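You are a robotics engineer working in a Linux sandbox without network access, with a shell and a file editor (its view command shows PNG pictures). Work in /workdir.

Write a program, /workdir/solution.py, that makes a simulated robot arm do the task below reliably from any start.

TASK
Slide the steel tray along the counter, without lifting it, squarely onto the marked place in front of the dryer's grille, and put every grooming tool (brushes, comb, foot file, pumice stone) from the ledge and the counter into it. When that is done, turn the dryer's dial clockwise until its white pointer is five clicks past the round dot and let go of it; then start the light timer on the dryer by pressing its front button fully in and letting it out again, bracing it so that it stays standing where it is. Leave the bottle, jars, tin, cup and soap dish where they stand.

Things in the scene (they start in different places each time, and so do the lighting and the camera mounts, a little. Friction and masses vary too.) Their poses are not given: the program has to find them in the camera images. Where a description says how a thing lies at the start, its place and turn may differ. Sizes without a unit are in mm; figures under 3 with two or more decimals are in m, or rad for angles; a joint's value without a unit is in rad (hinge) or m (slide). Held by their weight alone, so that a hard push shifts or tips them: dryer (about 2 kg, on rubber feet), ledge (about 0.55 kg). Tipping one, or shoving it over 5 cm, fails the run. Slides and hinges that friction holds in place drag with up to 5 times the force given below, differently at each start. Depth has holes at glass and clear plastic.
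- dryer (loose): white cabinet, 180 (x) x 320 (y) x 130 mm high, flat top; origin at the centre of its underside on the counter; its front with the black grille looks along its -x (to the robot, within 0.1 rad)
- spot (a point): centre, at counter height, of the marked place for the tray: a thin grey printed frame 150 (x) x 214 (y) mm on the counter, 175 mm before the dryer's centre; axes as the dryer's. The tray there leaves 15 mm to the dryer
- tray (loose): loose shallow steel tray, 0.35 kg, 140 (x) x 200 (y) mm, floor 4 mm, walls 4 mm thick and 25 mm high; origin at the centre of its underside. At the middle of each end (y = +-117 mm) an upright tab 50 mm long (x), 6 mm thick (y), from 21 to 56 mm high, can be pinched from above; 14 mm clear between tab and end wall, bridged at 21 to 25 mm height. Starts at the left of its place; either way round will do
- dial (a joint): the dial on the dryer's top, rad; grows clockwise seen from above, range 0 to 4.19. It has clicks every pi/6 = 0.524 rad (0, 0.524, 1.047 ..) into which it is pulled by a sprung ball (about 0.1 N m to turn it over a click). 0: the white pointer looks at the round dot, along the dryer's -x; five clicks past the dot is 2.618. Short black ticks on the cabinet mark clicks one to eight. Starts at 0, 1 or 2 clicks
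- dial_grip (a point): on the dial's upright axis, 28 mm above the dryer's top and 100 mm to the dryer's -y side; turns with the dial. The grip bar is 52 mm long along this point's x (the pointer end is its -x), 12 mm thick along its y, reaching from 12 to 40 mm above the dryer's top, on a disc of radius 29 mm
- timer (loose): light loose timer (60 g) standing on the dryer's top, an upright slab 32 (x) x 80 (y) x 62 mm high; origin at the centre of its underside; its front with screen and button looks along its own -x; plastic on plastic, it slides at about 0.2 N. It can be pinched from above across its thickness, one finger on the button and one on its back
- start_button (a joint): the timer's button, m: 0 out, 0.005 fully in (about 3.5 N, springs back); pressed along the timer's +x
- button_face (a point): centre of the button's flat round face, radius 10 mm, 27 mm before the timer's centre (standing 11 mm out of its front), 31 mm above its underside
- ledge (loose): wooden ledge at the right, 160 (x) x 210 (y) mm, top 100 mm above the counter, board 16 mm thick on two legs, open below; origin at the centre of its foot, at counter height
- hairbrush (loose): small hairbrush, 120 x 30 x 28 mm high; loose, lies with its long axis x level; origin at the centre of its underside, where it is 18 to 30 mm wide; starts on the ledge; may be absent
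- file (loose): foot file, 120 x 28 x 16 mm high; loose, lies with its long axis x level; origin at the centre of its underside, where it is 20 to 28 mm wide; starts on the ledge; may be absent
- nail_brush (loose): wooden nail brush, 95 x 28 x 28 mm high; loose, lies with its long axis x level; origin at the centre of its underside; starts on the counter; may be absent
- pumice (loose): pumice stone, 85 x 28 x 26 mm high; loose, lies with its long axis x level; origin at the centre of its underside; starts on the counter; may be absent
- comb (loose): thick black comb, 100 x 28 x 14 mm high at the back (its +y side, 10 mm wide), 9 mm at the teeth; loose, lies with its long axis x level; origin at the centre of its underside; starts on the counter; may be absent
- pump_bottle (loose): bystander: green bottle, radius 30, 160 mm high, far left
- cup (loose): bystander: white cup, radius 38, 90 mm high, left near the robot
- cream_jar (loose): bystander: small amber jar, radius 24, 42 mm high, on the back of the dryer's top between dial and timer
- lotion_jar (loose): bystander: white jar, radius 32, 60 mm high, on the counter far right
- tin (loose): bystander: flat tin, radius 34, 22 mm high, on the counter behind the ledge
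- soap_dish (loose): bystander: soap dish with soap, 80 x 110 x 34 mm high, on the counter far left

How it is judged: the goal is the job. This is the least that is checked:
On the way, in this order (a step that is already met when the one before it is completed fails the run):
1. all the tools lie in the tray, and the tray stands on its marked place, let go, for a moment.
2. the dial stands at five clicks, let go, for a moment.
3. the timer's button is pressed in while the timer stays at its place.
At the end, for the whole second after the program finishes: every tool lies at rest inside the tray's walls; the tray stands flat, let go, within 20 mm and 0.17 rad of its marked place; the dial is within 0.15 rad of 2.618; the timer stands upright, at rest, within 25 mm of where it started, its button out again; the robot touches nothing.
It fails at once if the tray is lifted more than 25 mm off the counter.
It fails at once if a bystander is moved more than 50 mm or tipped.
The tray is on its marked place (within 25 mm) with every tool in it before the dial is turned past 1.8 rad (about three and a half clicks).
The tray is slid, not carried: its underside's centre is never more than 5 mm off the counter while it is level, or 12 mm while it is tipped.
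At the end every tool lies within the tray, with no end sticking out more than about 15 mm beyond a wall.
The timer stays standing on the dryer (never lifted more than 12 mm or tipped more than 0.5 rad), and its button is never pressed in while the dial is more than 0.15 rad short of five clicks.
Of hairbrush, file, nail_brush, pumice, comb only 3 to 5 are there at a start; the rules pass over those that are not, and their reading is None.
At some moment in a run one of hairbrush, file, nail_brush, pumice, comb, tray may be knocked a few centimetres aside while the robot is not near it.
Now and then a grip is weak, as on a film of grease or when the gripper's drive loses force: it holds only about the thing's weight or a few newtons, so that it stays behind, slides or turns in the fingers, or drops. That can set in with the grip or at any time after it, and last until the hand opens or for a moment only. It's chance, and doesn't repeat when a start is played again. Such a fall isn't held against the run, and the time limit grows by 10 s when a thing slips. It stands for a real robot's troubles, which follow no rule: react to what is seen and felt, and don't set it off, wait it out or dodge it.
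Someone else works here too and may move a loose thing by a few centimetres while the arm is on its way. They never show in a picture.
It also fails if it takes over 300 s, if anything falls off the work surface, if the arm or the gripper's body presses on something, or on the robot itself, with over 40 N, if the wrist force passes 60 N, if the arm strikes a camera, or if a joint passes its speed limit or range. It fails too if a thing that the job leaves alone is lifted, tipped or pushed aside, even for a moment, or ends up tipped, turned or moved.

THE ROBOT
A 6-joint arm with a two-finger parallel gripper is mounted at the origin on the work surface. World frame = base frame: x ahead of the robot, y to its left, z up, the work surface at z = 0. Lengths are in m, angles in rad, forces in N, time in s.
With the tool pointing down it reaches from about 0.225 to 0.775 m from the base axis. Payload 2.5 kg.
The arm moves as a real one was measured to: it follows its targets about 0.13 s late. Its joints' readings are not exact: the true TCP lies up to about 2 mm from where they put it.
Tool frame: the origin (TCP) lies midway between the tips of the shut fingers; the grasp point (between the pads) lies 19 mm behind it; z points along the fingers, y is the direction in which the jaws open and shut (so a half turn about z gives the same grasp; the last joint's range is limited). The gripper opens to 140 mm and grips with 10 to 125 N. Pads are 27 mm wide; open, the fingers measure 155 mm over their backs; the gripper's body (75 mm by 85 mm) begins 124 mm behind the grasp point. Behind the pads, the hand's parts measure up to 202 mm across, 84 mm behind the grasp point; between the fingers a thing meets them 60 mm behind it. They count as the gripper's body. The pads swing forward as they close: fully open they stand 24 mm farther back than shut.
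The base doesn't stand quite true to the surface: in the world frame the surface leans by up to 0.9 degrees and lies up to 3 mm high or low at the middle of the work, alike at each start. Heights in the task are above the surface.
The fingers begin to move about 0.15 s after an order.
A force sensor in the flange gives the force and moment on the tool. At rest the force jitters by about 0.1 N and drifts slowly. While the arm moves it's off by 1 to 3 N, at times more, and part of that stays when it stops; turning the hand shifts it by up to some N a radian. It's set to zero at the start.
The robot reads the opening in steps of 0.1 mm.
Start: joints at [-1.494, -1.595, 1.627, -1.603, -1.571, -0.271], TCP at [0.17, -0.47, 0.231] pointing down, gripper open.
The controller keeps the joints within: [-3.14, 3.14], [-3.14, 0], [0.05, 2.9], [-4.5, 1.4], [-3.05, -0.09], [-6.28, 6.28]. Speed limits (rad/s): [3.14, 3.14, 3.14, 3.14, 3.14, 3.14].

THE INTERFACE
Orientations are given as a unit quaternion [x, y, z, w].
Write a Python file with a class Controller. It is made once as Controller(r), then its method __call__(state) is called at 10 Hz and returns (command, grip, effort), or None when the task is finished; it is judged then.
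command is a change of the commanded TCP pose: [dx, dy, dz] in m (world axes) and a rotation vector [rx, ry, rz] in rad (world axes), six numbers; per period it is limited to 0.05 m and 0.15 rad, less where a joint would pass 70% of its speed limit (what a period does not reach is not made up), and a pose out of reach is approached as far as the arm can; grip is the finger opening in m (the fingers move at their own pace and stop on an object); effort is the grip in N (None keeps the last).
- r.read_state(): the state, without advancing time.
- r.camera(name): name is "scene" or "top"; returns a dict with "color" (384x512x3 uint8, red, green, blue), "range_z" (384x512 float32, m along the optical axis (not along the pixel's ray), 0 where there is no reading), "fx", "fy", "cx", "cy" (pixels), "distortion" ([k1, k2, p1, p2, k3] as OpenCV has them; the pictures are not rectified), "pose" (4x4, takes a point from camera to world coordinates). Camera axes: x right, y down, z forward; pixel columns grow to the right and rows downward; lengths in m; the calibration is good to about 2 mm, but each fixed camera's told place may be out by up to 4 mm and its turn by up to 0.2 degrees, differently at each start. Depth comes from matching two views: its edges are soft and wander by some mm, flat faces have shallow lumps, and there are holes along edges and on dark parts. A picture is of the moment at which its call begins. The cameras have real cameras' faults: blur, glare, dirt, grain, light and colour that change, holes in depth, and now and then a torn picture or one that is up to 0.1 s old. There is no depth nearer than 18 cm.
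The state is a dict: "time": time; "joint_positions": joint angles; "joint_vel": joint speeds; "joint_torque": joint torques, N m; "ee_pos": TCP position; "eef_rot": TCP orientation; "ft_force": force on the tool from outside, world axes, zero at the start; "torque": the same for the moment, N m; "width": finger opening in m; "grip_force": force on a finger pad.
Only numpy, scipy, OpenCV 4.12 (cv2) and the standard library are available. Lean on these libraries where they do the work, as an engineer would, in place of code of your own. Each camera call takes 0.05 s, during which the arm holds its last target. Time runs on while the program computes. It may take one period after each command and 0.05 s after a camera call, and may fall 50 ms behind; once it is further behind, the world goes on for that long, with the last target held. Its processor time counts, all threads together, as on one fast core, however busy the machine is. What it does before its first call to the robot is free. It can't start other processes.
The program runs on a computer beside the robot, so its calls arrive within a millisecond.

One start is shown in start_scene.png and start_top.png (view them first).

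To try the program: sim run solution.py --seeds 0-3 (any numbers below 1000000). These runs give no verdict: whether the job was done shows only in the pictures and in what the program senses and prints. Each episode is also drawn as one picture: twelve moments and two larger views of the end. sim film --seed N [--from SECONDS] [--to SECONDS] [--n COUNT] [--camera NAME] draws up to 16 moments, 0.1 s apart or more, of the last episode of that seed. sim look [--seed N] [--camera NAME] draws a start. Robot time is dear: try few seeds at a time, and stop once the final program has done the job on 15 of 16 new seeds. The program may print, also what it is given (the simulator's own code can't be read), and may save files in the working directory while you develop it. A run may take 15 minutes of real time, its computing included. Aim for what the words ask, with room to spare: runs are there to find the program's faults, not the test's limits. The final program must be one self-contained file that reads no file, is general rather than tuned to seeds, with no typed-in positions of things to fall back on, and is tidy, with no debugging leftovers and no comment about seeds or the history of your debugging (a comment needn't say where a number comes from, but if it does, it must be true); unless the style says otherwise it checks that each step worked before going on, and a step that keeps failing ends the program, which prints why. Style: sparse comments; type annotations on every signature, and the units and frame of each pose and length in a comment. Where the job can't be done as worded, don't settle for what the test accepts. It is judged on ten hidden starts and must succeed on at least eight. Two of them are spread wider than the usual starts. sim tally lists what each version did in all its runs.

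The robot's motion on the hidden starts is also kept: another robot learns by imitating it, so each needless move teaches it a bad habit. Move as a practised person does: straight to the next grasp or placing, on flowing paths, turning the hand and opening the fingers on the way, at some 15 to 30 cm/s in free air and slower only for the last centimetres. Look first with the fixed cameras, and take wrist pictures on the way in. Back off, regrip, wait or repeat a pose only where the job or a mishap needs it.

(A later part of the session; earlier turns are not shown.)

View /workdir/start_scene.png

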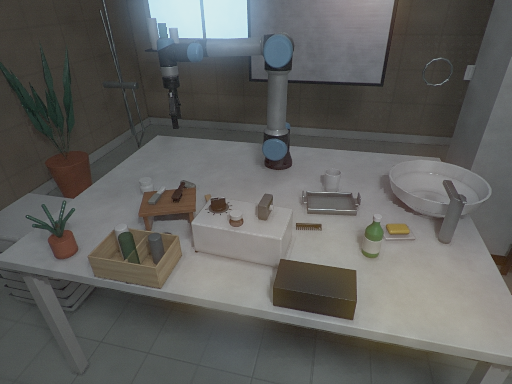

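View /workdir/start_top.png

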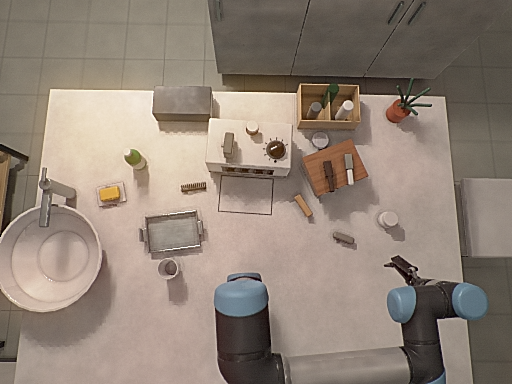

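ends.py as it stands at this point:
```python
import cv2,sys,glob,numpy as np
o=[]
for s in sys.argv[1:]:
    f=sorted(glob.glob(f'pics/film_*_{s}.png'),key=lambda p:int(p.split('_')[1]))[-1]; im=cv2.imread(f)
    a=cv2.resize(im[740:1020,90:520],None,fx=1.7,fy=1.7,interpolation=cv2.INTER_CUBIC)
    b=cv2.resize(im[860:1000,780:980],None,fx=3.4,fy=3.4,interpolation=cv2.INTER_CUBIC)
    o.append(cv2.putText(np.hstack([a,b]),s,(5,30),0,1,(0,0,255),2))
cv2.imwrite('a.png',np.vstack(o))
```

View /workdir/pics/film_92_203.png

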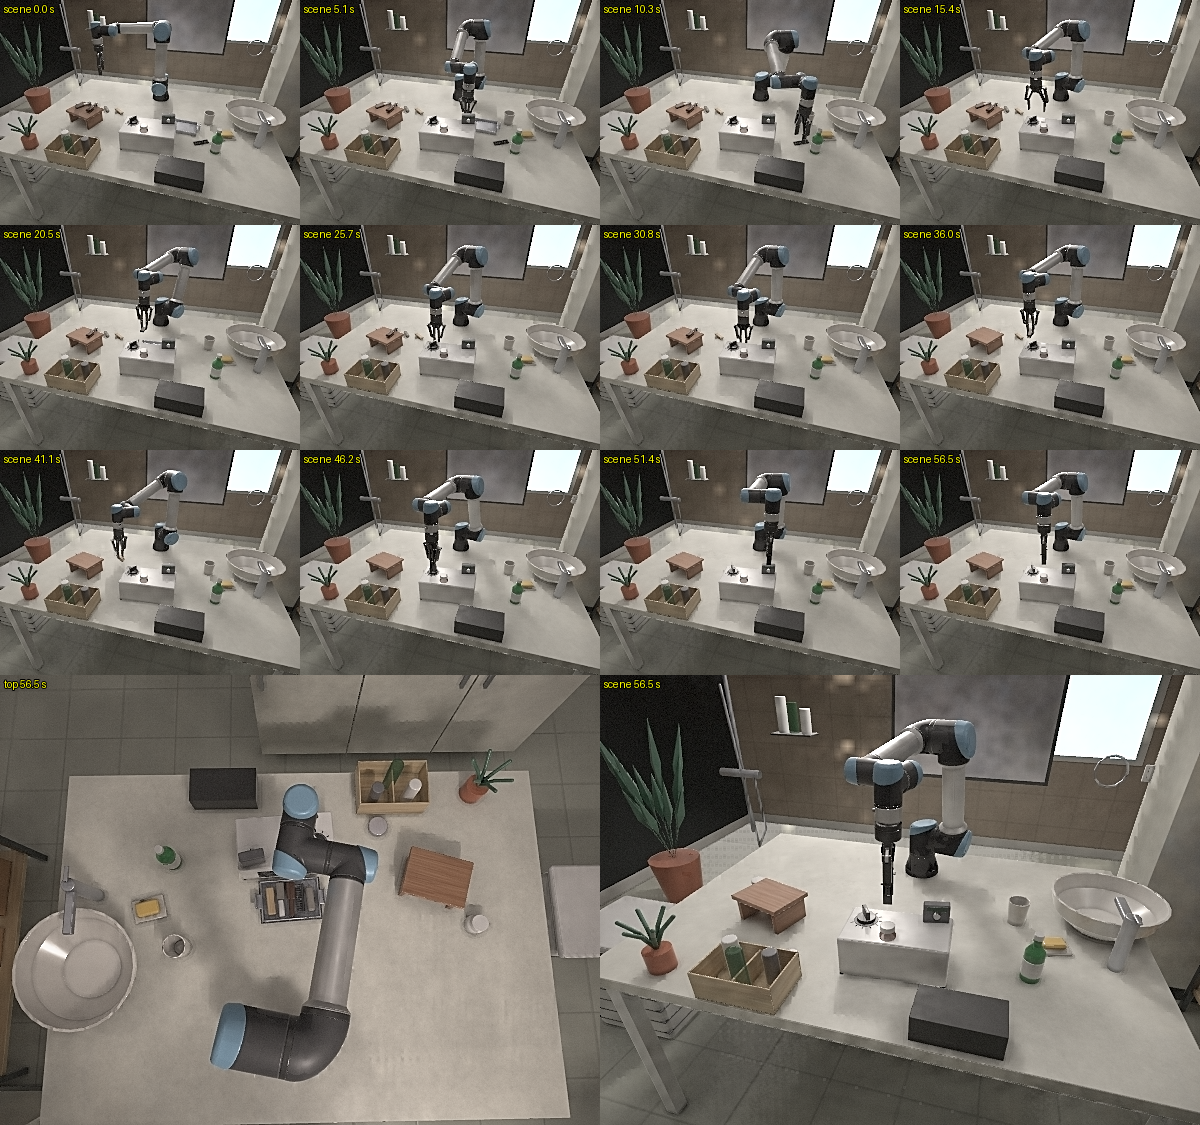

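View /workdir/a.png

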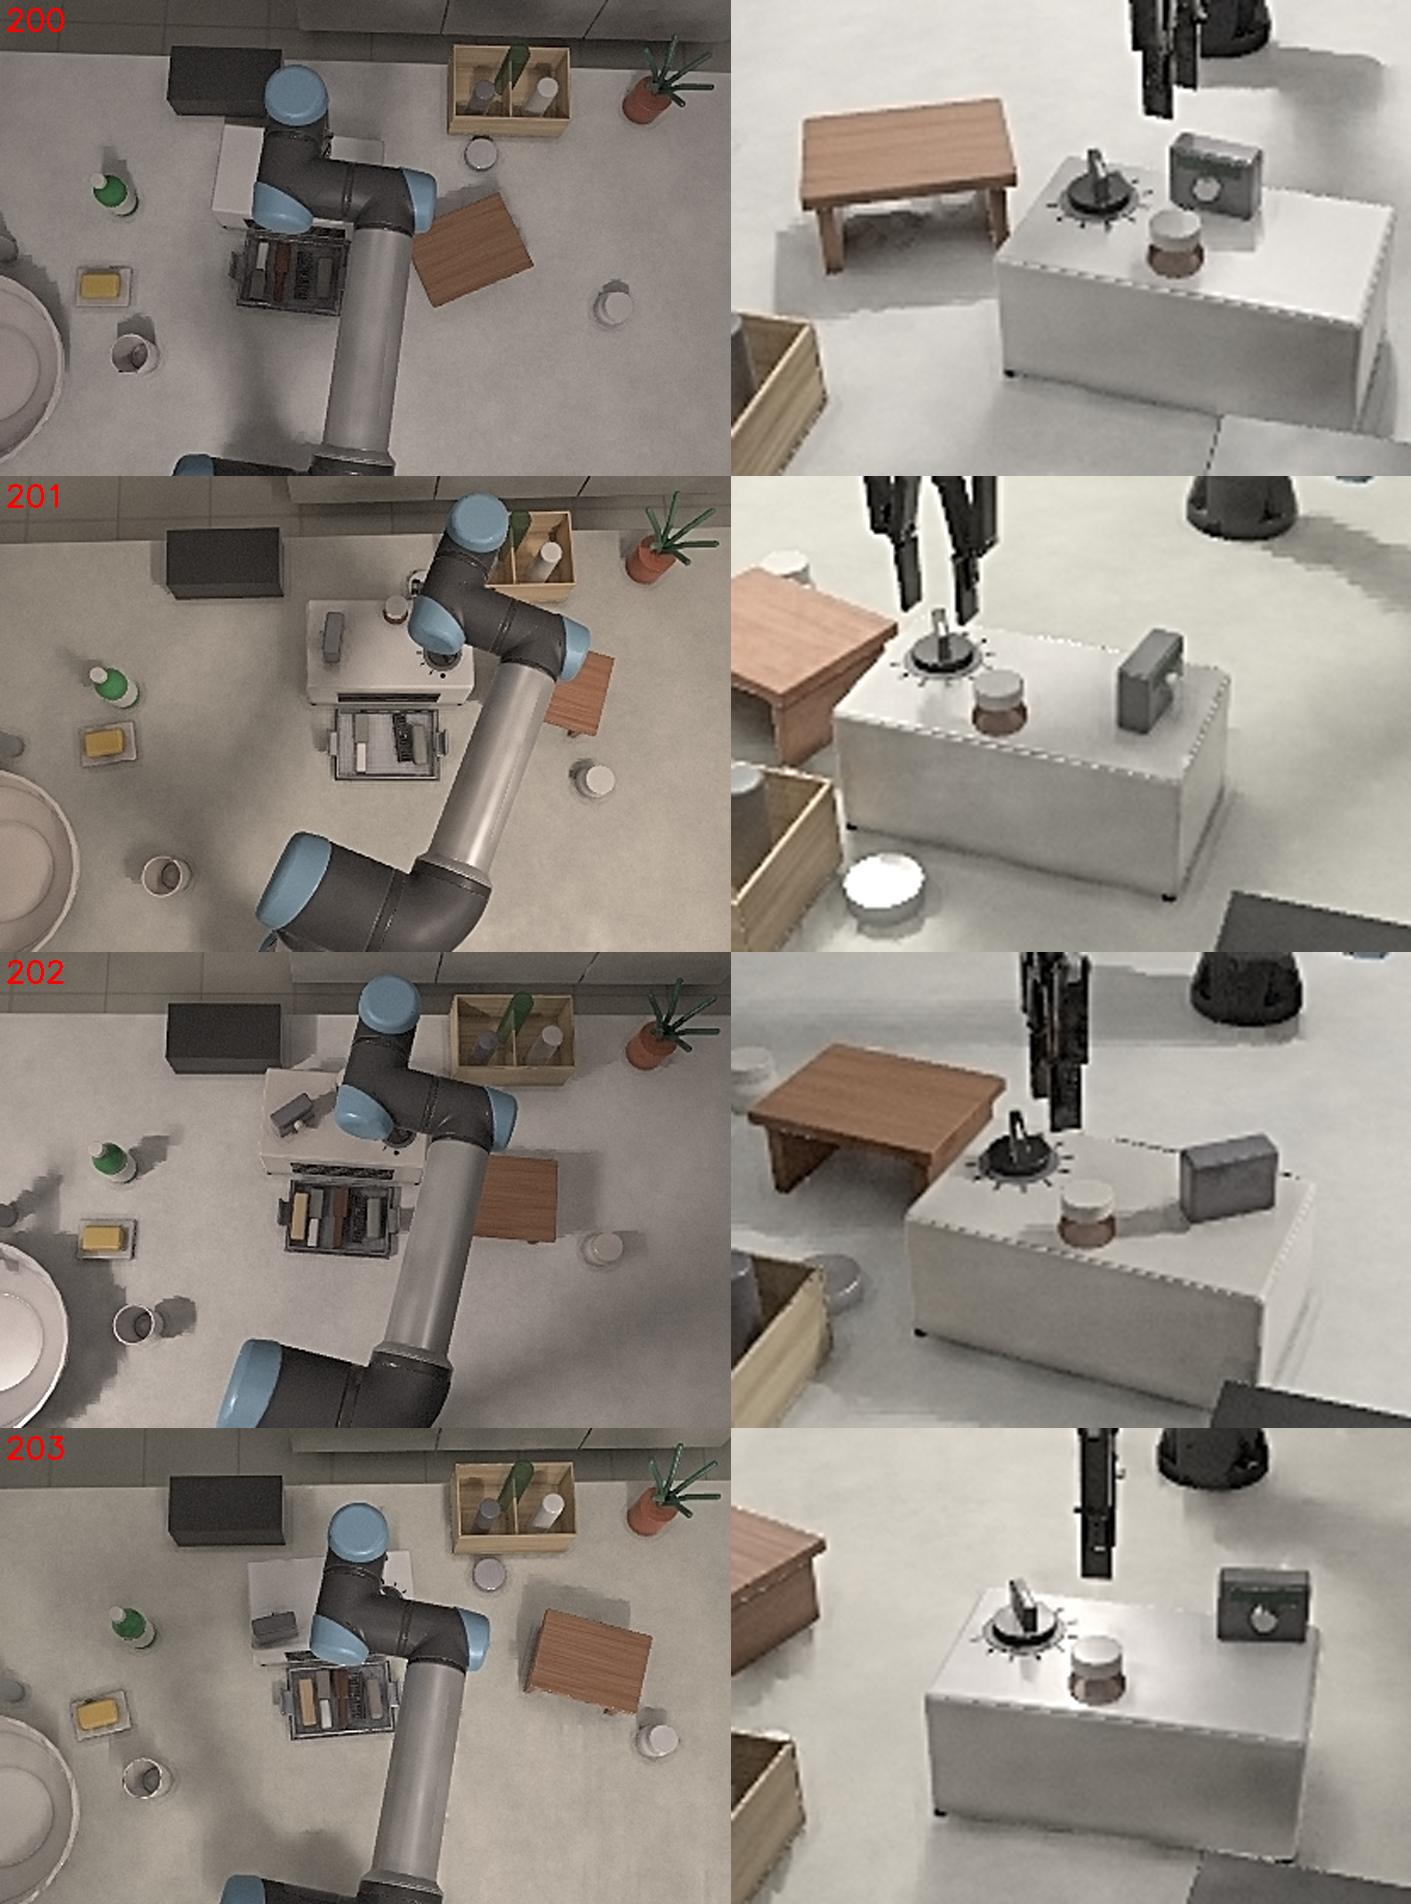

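```bash
cd /workdir && sim run solution.py --seeds 204-207 | tee -a final.txt | grep -v drawn; python3 ends.py 204 205 206 207
```

View /workdir/a.png

```text
seed 204: ran (38.33 s, 1.23 s of it while the program computed)
  peaks (forces smoothed over 0.04 s; joint_speed as a share of its limit): {'wrist_N': 6.44, 'joint_speed': 0.36}; upsets: ['hairbrush knocked at 27.5 s']
  printed:
    Done.
seed 205: ran (48.36 s, 1.11 s of it while the program computed)
  peaks (forces smoothed over 0.04 s; joint_speed as a share of its limit): {'wrist_N': 4.96, 'joint_speed': 0.38}; upsets: ['tray was moved 21 mm at 4.0 s', 'hairbrush knocked at 14.4 s']
  printed:
    Done.
seed 206: ran (39.03 s, 0.83 s of it while the program computed)
  peaks (forces smoothed over 0.04 s; joint_speed as a share of its limit): {'wrist_N': 9.96, 'joint_speed': 0.36}; upsets: ['tray was moved 22 mm at 4.6 s']
  printed:
    Done.
seed 207: ran (39.48 s, 0.78 s of it while the program computed)
  peaks (forces smoothed over 0.04 s; joint_speed as a share of its limit): {'wrist_N': 5.81, 'joint_speed': 0.36}; upsets: ['tray was moved 16 mm at 3.5 s']
  printed:
    Done.
4 run
```

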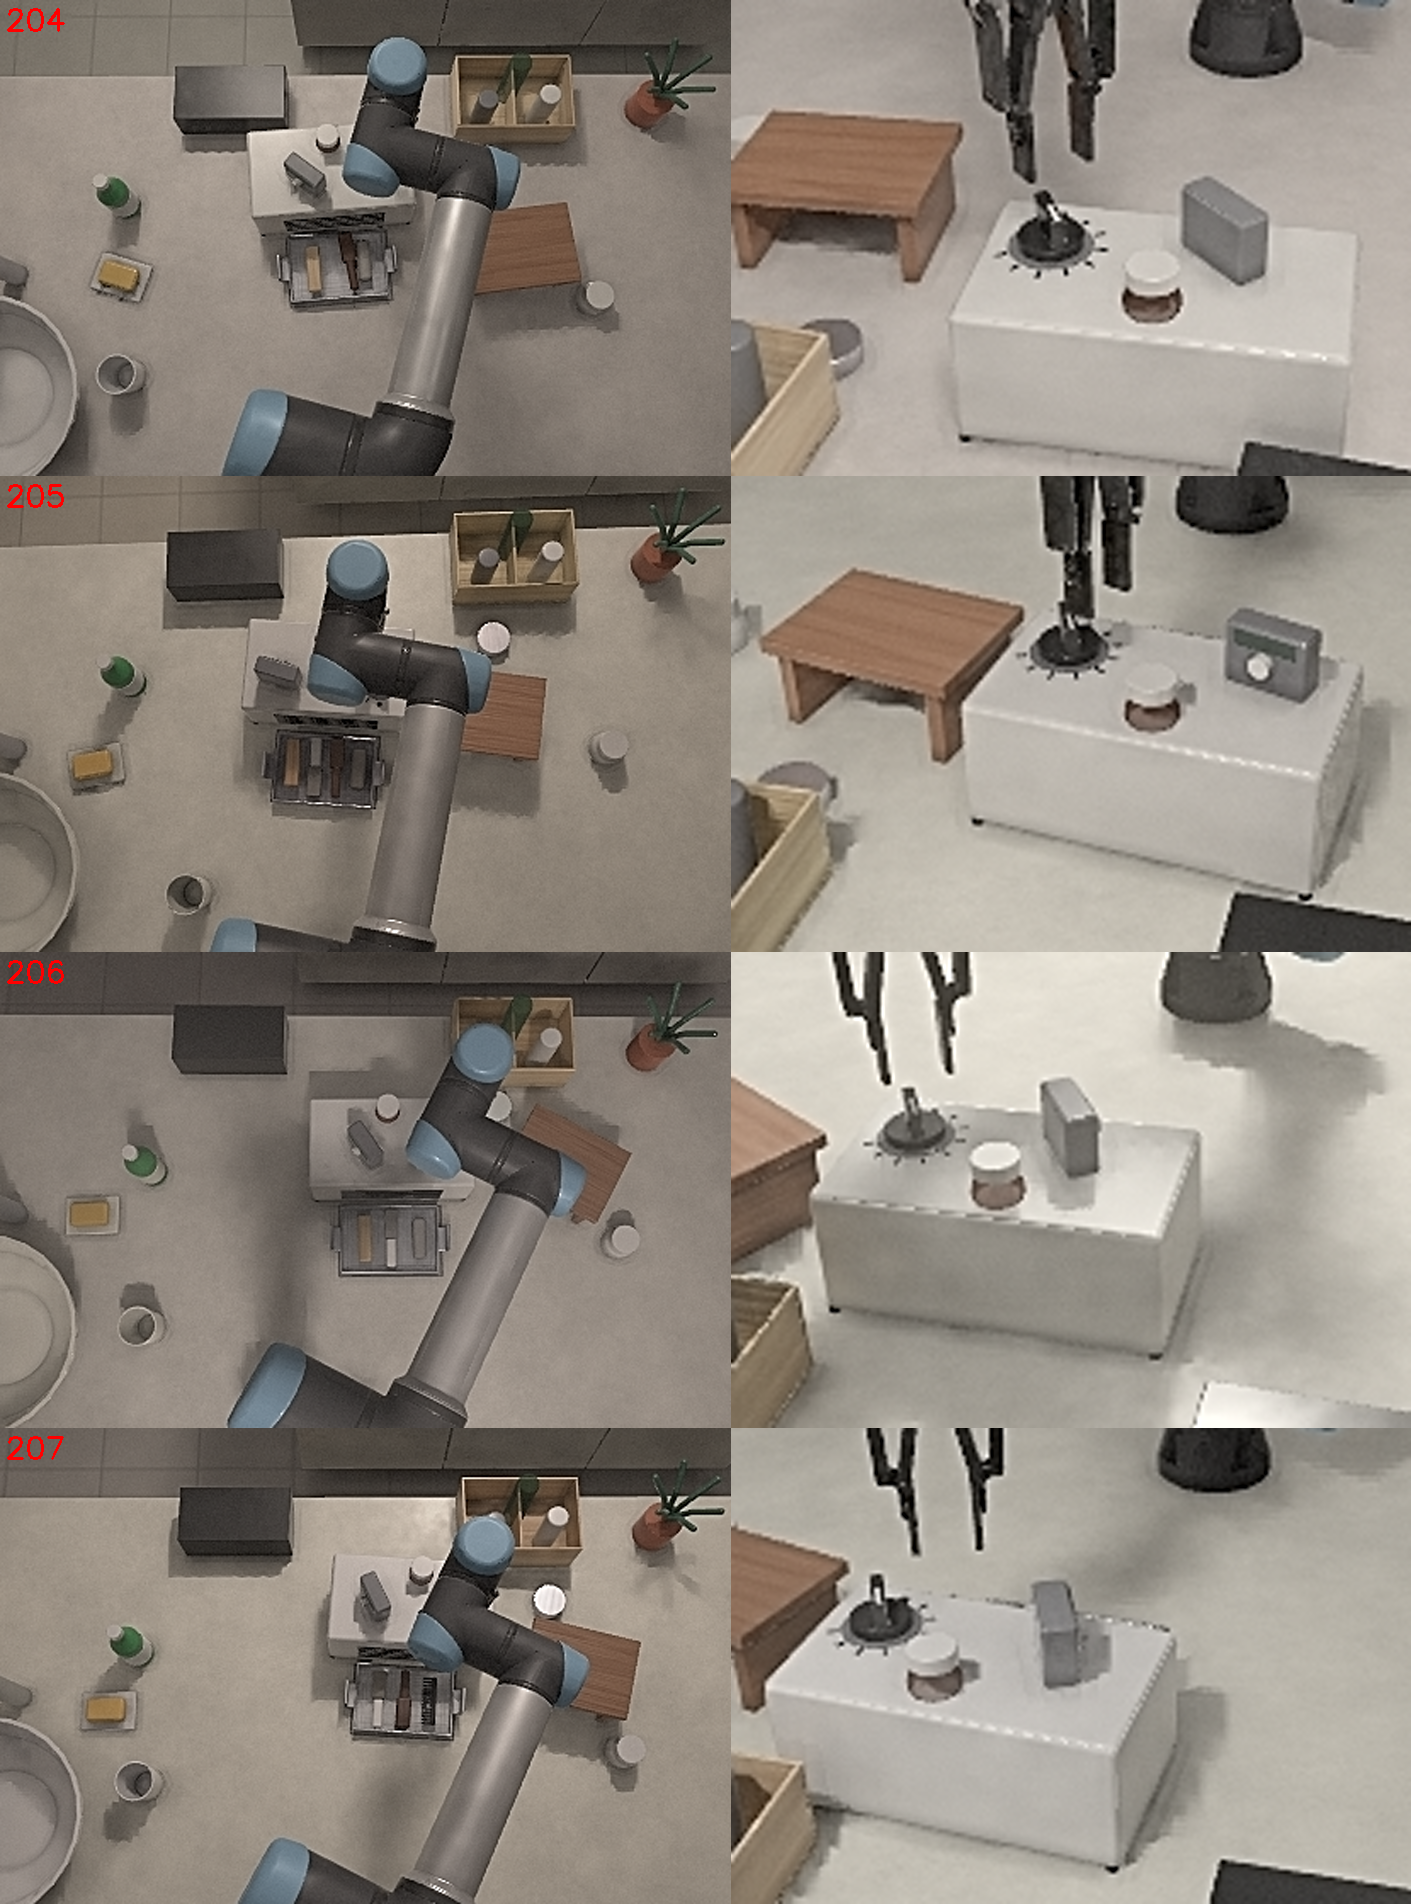

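```bash
cd /workdir && sim run solution.py --seeds 208-211 | tee -a final.txt | grep -v drawn; python3 ends.py 208 209 210 211; sim look --seed 200 --camera top
```

View /workdir/a.png

```text
seed 208: ran (36.85 s, 0.9 s of it while the program computed)
  peaks (forces smoothed over 0.04 s; joint_speed as a share of its limit): {'wrist_N': 5.4, 'joint_speed': 0.36}; upsets: ['hairbrush knocked at 33.4 s']
  printed:
    Done.
seed 209: ran (51.99 s, 1.24 s of it while the program computed)
  peaks (forces smoothed over 0.04 s; joint_speed as a share of its limit): {'wrist_N': 7.04, 'joint_speed': 0.36}
  printed:
    Done.
seed 210: ran (39.26 s, 0.76 s of it while the program computed)
  peaks (forces smoothed over 0.04 s; joint_speed as a share of its limit): {'wrist_N': 4.91, 'joint_speed': 0.36}; upsets: ['tray was moved 23 mm at 4.3 s']
  printed:
    Done.
seed 211: ran (50.43 s, 1.62 s of it while the program computed)
  peaks (forces smoothed over 0.04 s; joint_speed as a share of its limit): {'wrist_N': 6.75, 'joint_speed': 0.38}; upsets: ['tray was moved 22 mm at 4.1 s', 'tray knocked at 31.8 s']
  printed:
    Done.
4 run
picture: /workdir/pics/look_4.png
```

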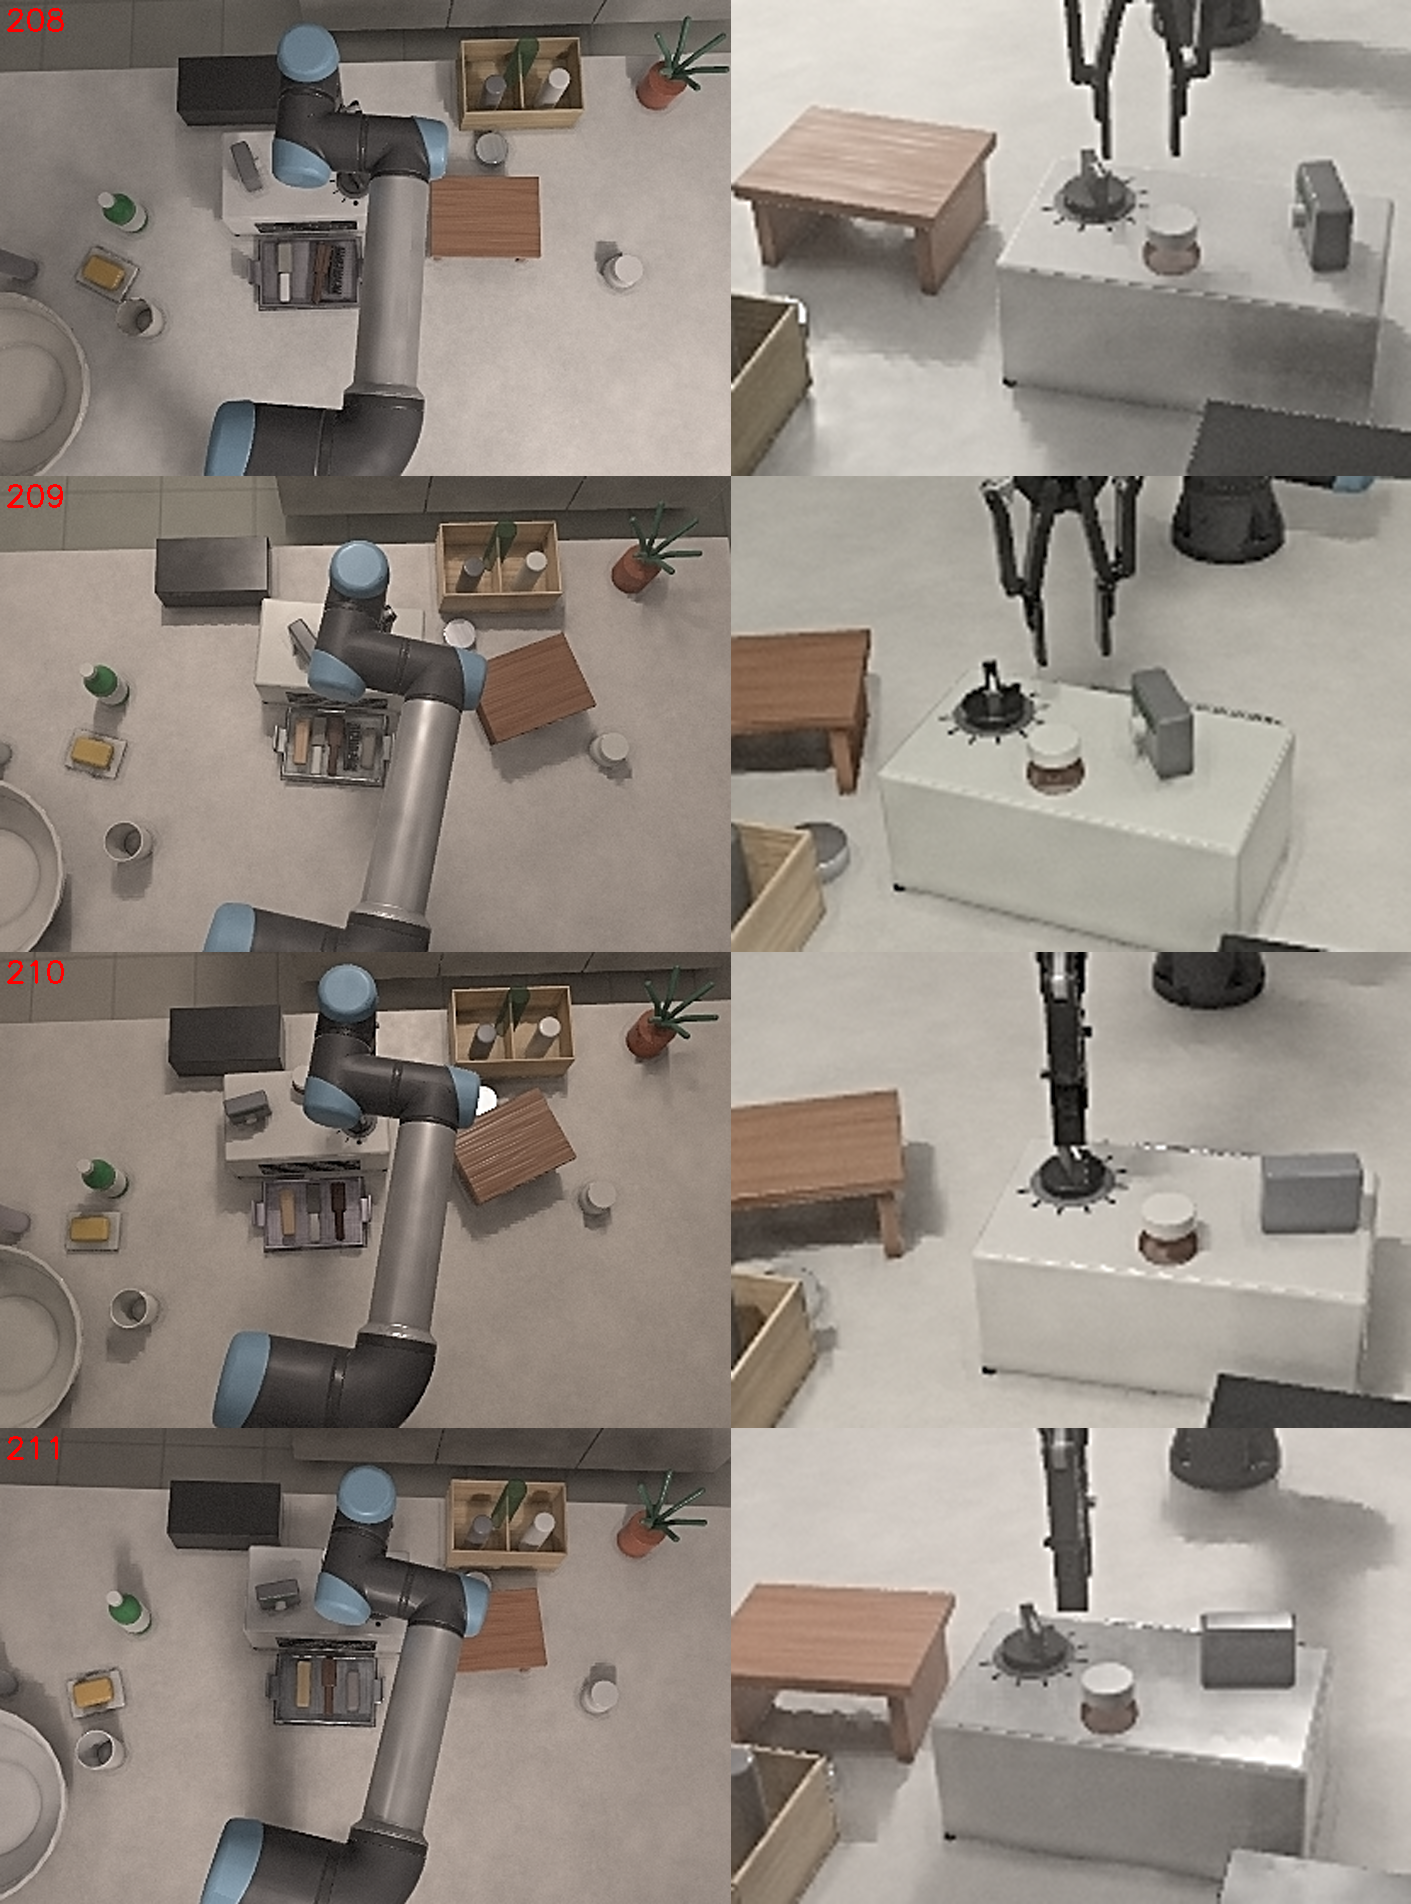

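```bash
cd /workdir && sim film --seed 211 --from 23 --to 48 --n 16 --camera top
```

```text
picture: /workdir/pics/part_3_211.png
```

View /workdir/pics/part_3_211.png

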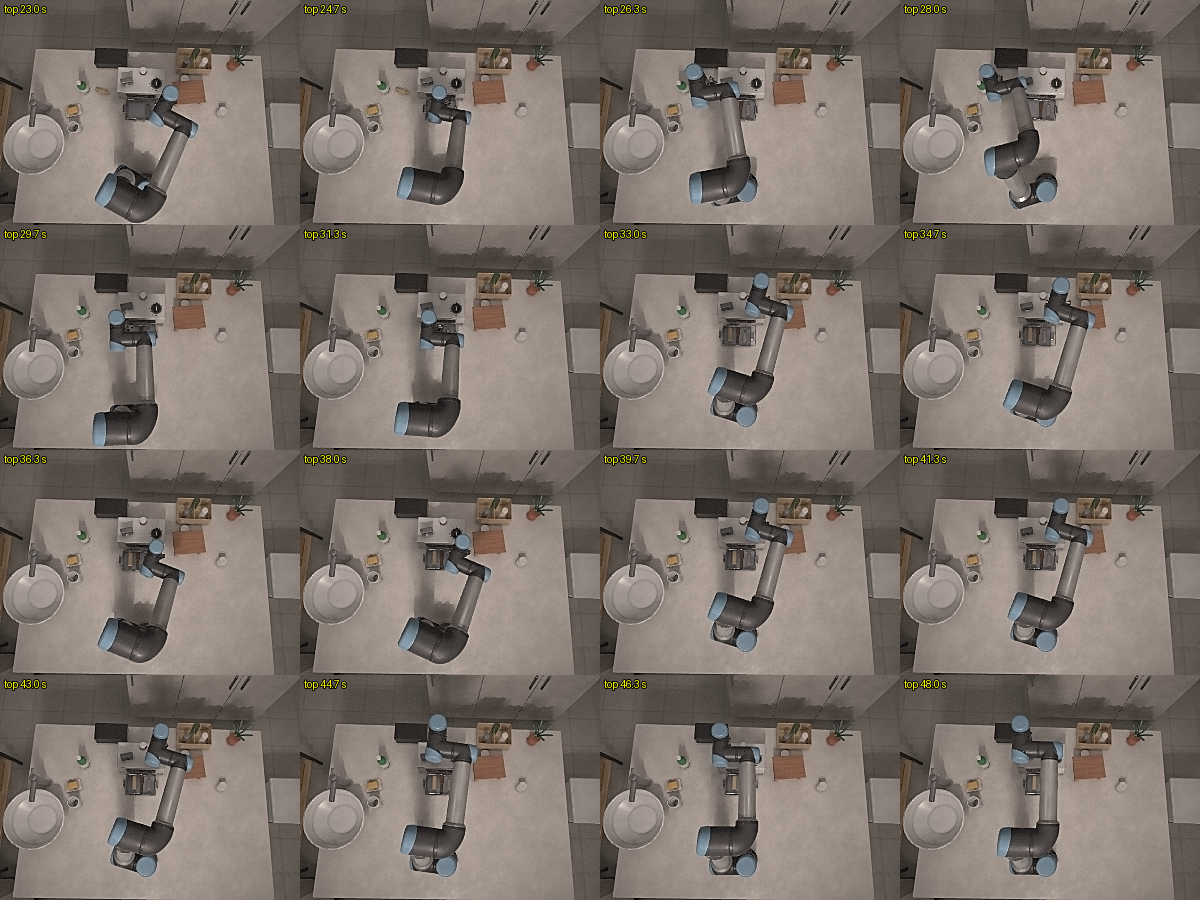

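```bash
cd /workdir && sim run solution.py --seeds 212-215 | tee -a final.txt | grep -v drawn; python3 ends.py 212 213 214 215; for s in $(seq 200 215); do cp $(sim look --seed $s --camera top | awk '{print $2}') /tmp/st$s.png; done; python3 - <<'E'
import cv2,numpy as np
o=[]
for s in range(200,216):
    im=cv2.imread(f'/tmp/st{s}.png'); h,w=im.shape[:2]
    c=cv2.resize(im[int(.25*h):int(.72*h),int(.17*w):int(.87*w)],(480,242),interpolation=cv2.INTER_CUBIC)
    c=np.clip(c*(165/np.median(c)),0,255).astype(np.uint8)
    o.append(cv2.putText(c,str(s),(5,22),0,.7,(0,0,255),2))
cv2.imwrite('b.png',np.vstack([np.hstack(o[i:i+4]) for i in range(0,16,4)]))
E
sim tally | tail -3; md5sum solution.py
```

View /workdir/a.png

View /workdir/b.png

```text
seed 212: ran (38.82 s, 0.92 s of it while the program computed)
  peaks (forces smoothed over 0.04 s; joint_speed as a share of its limit): {'wrist_N': 4.8, 'joint_speed': 0.36}
  printed:
    Done.
seed 213: ran (48.15 s, 1.1 s of it while the program computed)
  peaks (forces smoothed over 0.04 s; joint_speed as a share of its limit): {'wrist_N': 7.24, 'joint_speed': 0.38}
  printed:
    Done.
seed 214: ran (56.58 s, 1.18 s of it while the program computed)
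  peaks (forces smoothed over 0.04 s; joint_speed as a share of its limit): {'wrist_N': 26.47, 'joint_speed': 0.4}; upsets: ['tray was moved 24 mm at 4.3 s', 'tray knocked at 23.3 s']
  printed:
    Done.
seed 215: ran (40.45 s, 0.85 s of it while the program computed)
  peaks (forces smoothed over 0.04 s; joint_speed as a share of its limit): {'wrist_N': 8.39, 'joint_speed': 0.46}; upsets: ['tray was moved 25 mm at 3.6 s']
  printed:
    Done.
4 run
version 13, dev.py: 4 runs, on seeds 100-103; peak wrist force 26 N, highest fall 2 mm, largest shift of a thing to be left alone 3 mm
version 14, dev.py: 4 runs, on seeds 104-107; peak wrist force 7 N, highest fall 2 mm, largest shift of a thing to be left alone 3 mm
version 15, solution.py as it stands: 16 runs, on seeds 200-215; peak wrist force 26 N, highest fall 2 mm, largest shift of a thing to be left alone 5 mm
e3e2821c342c5f02eceac7b9658fa325  solution.py
```

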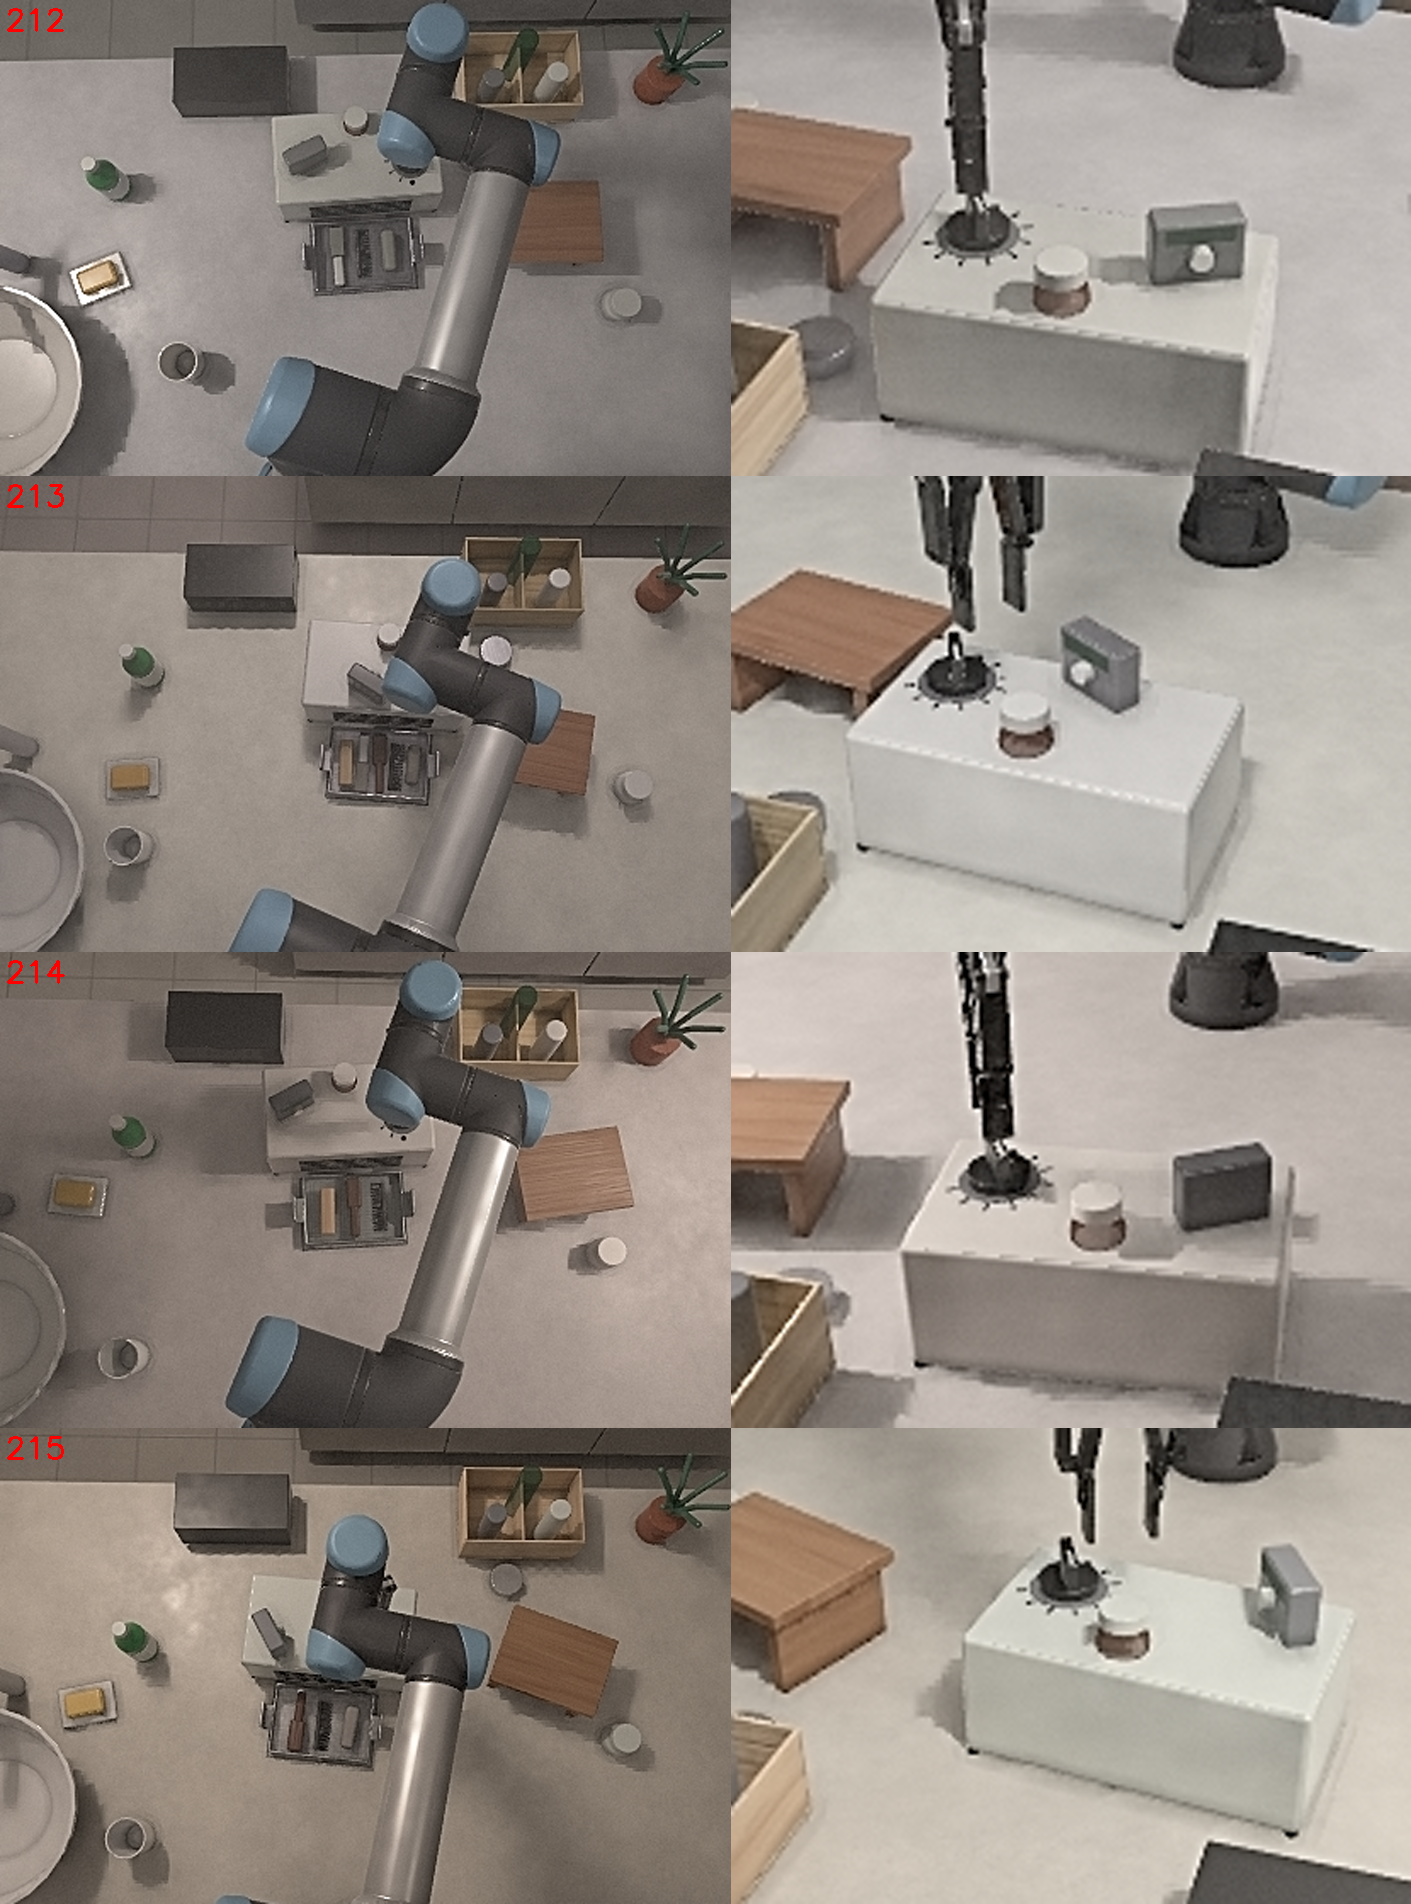

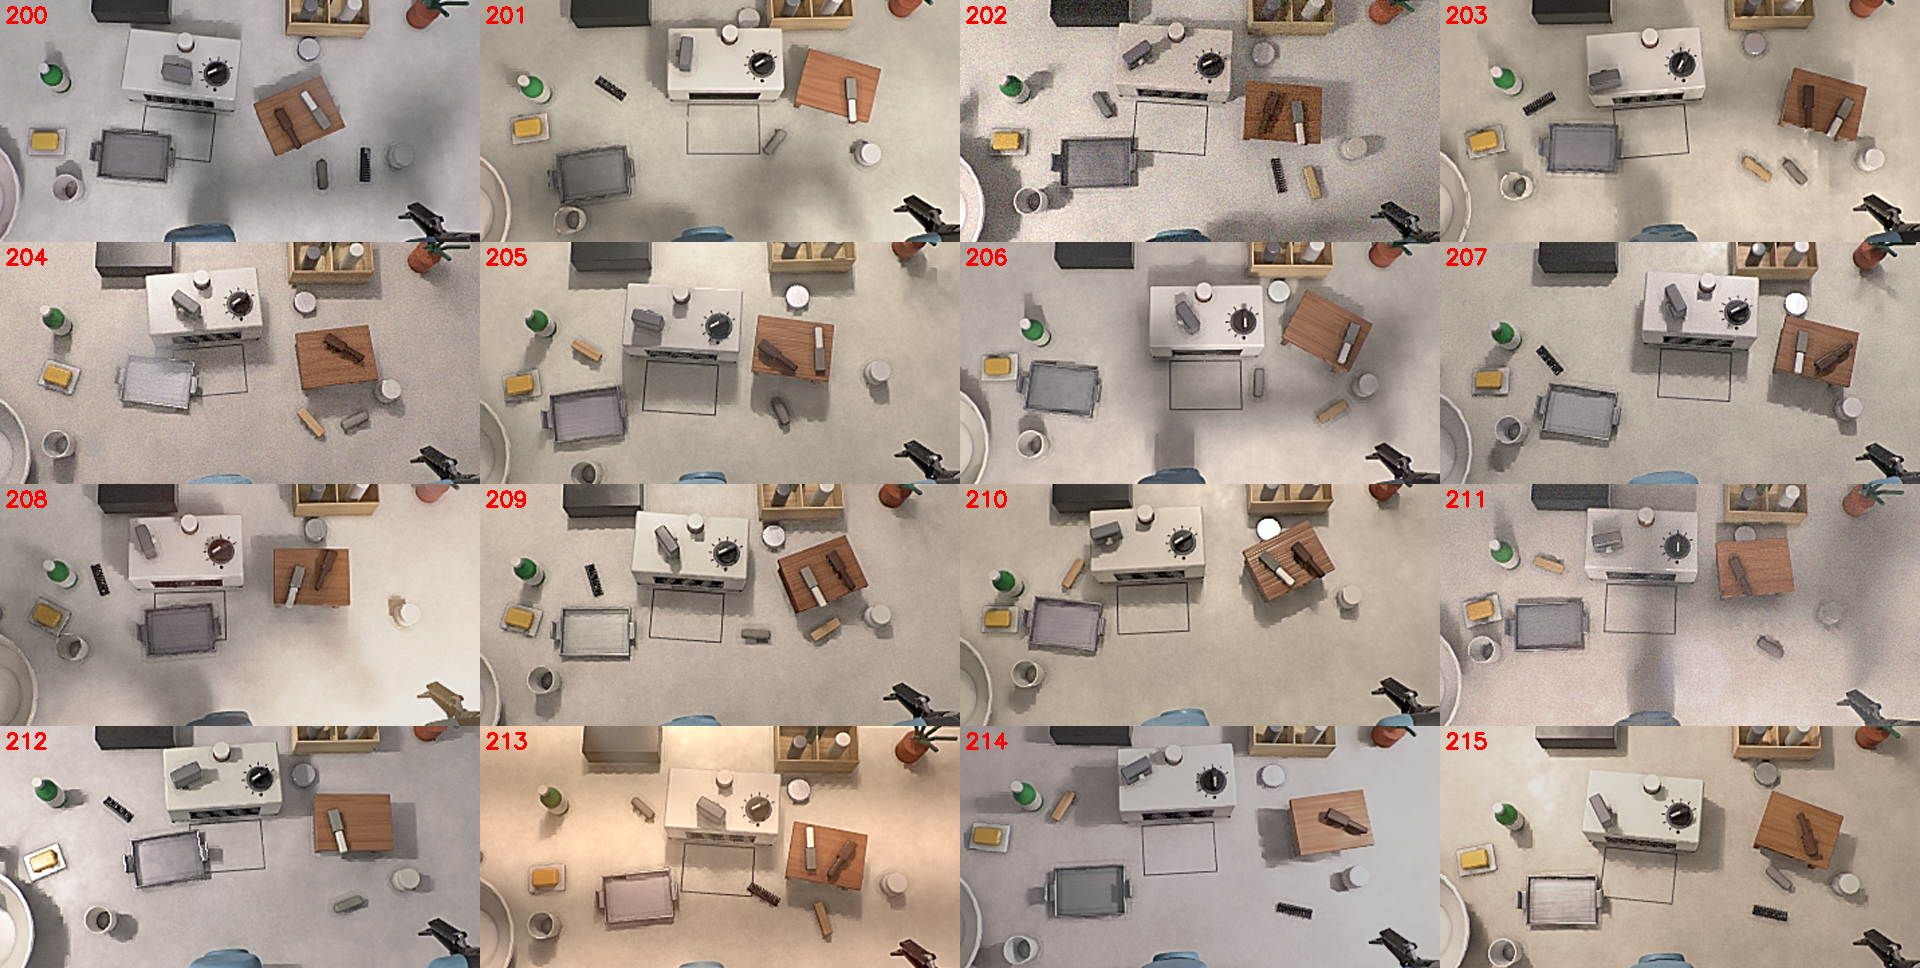

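```bash
cd /workdir && sim film --seed 214 --from 3 --to 26 --n 16 --camera top; sim film --seed 214 --from 26 --to 46 --n 16 --camera top
```

View /workdir/pics/part_4_214.png

View /workdir/pics/part_5_214.png

```text
picture: /workdir/pics/part_4_214.png
picture: /workdir/pics/part_5_214.png
```

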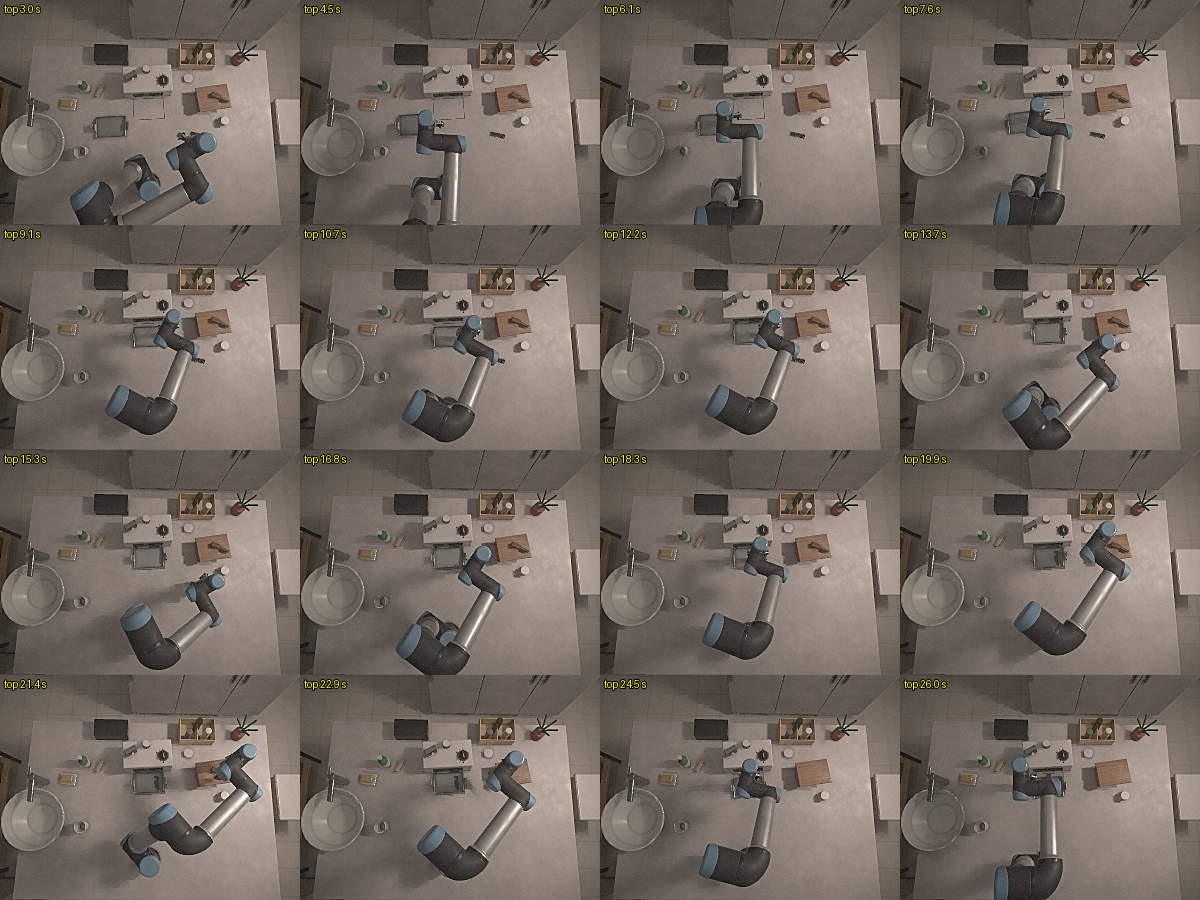

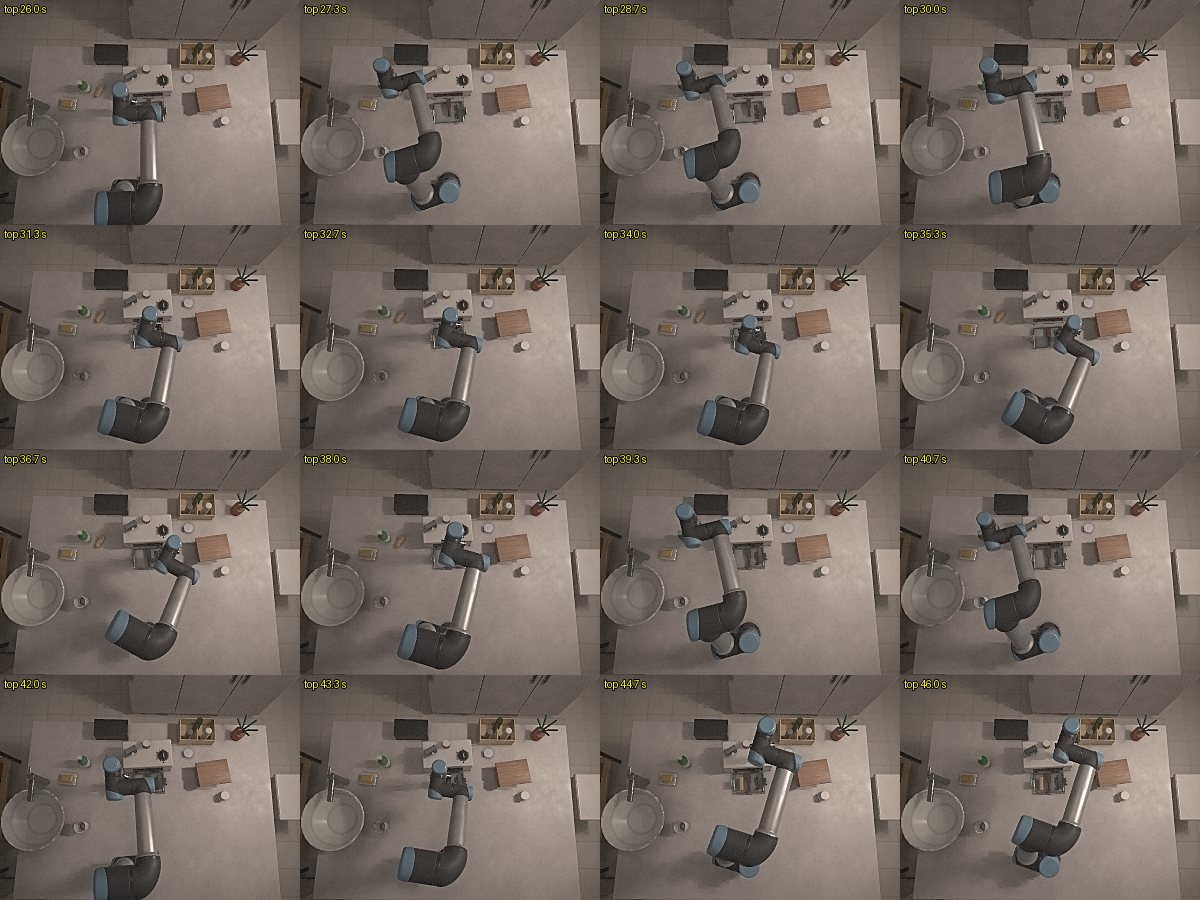

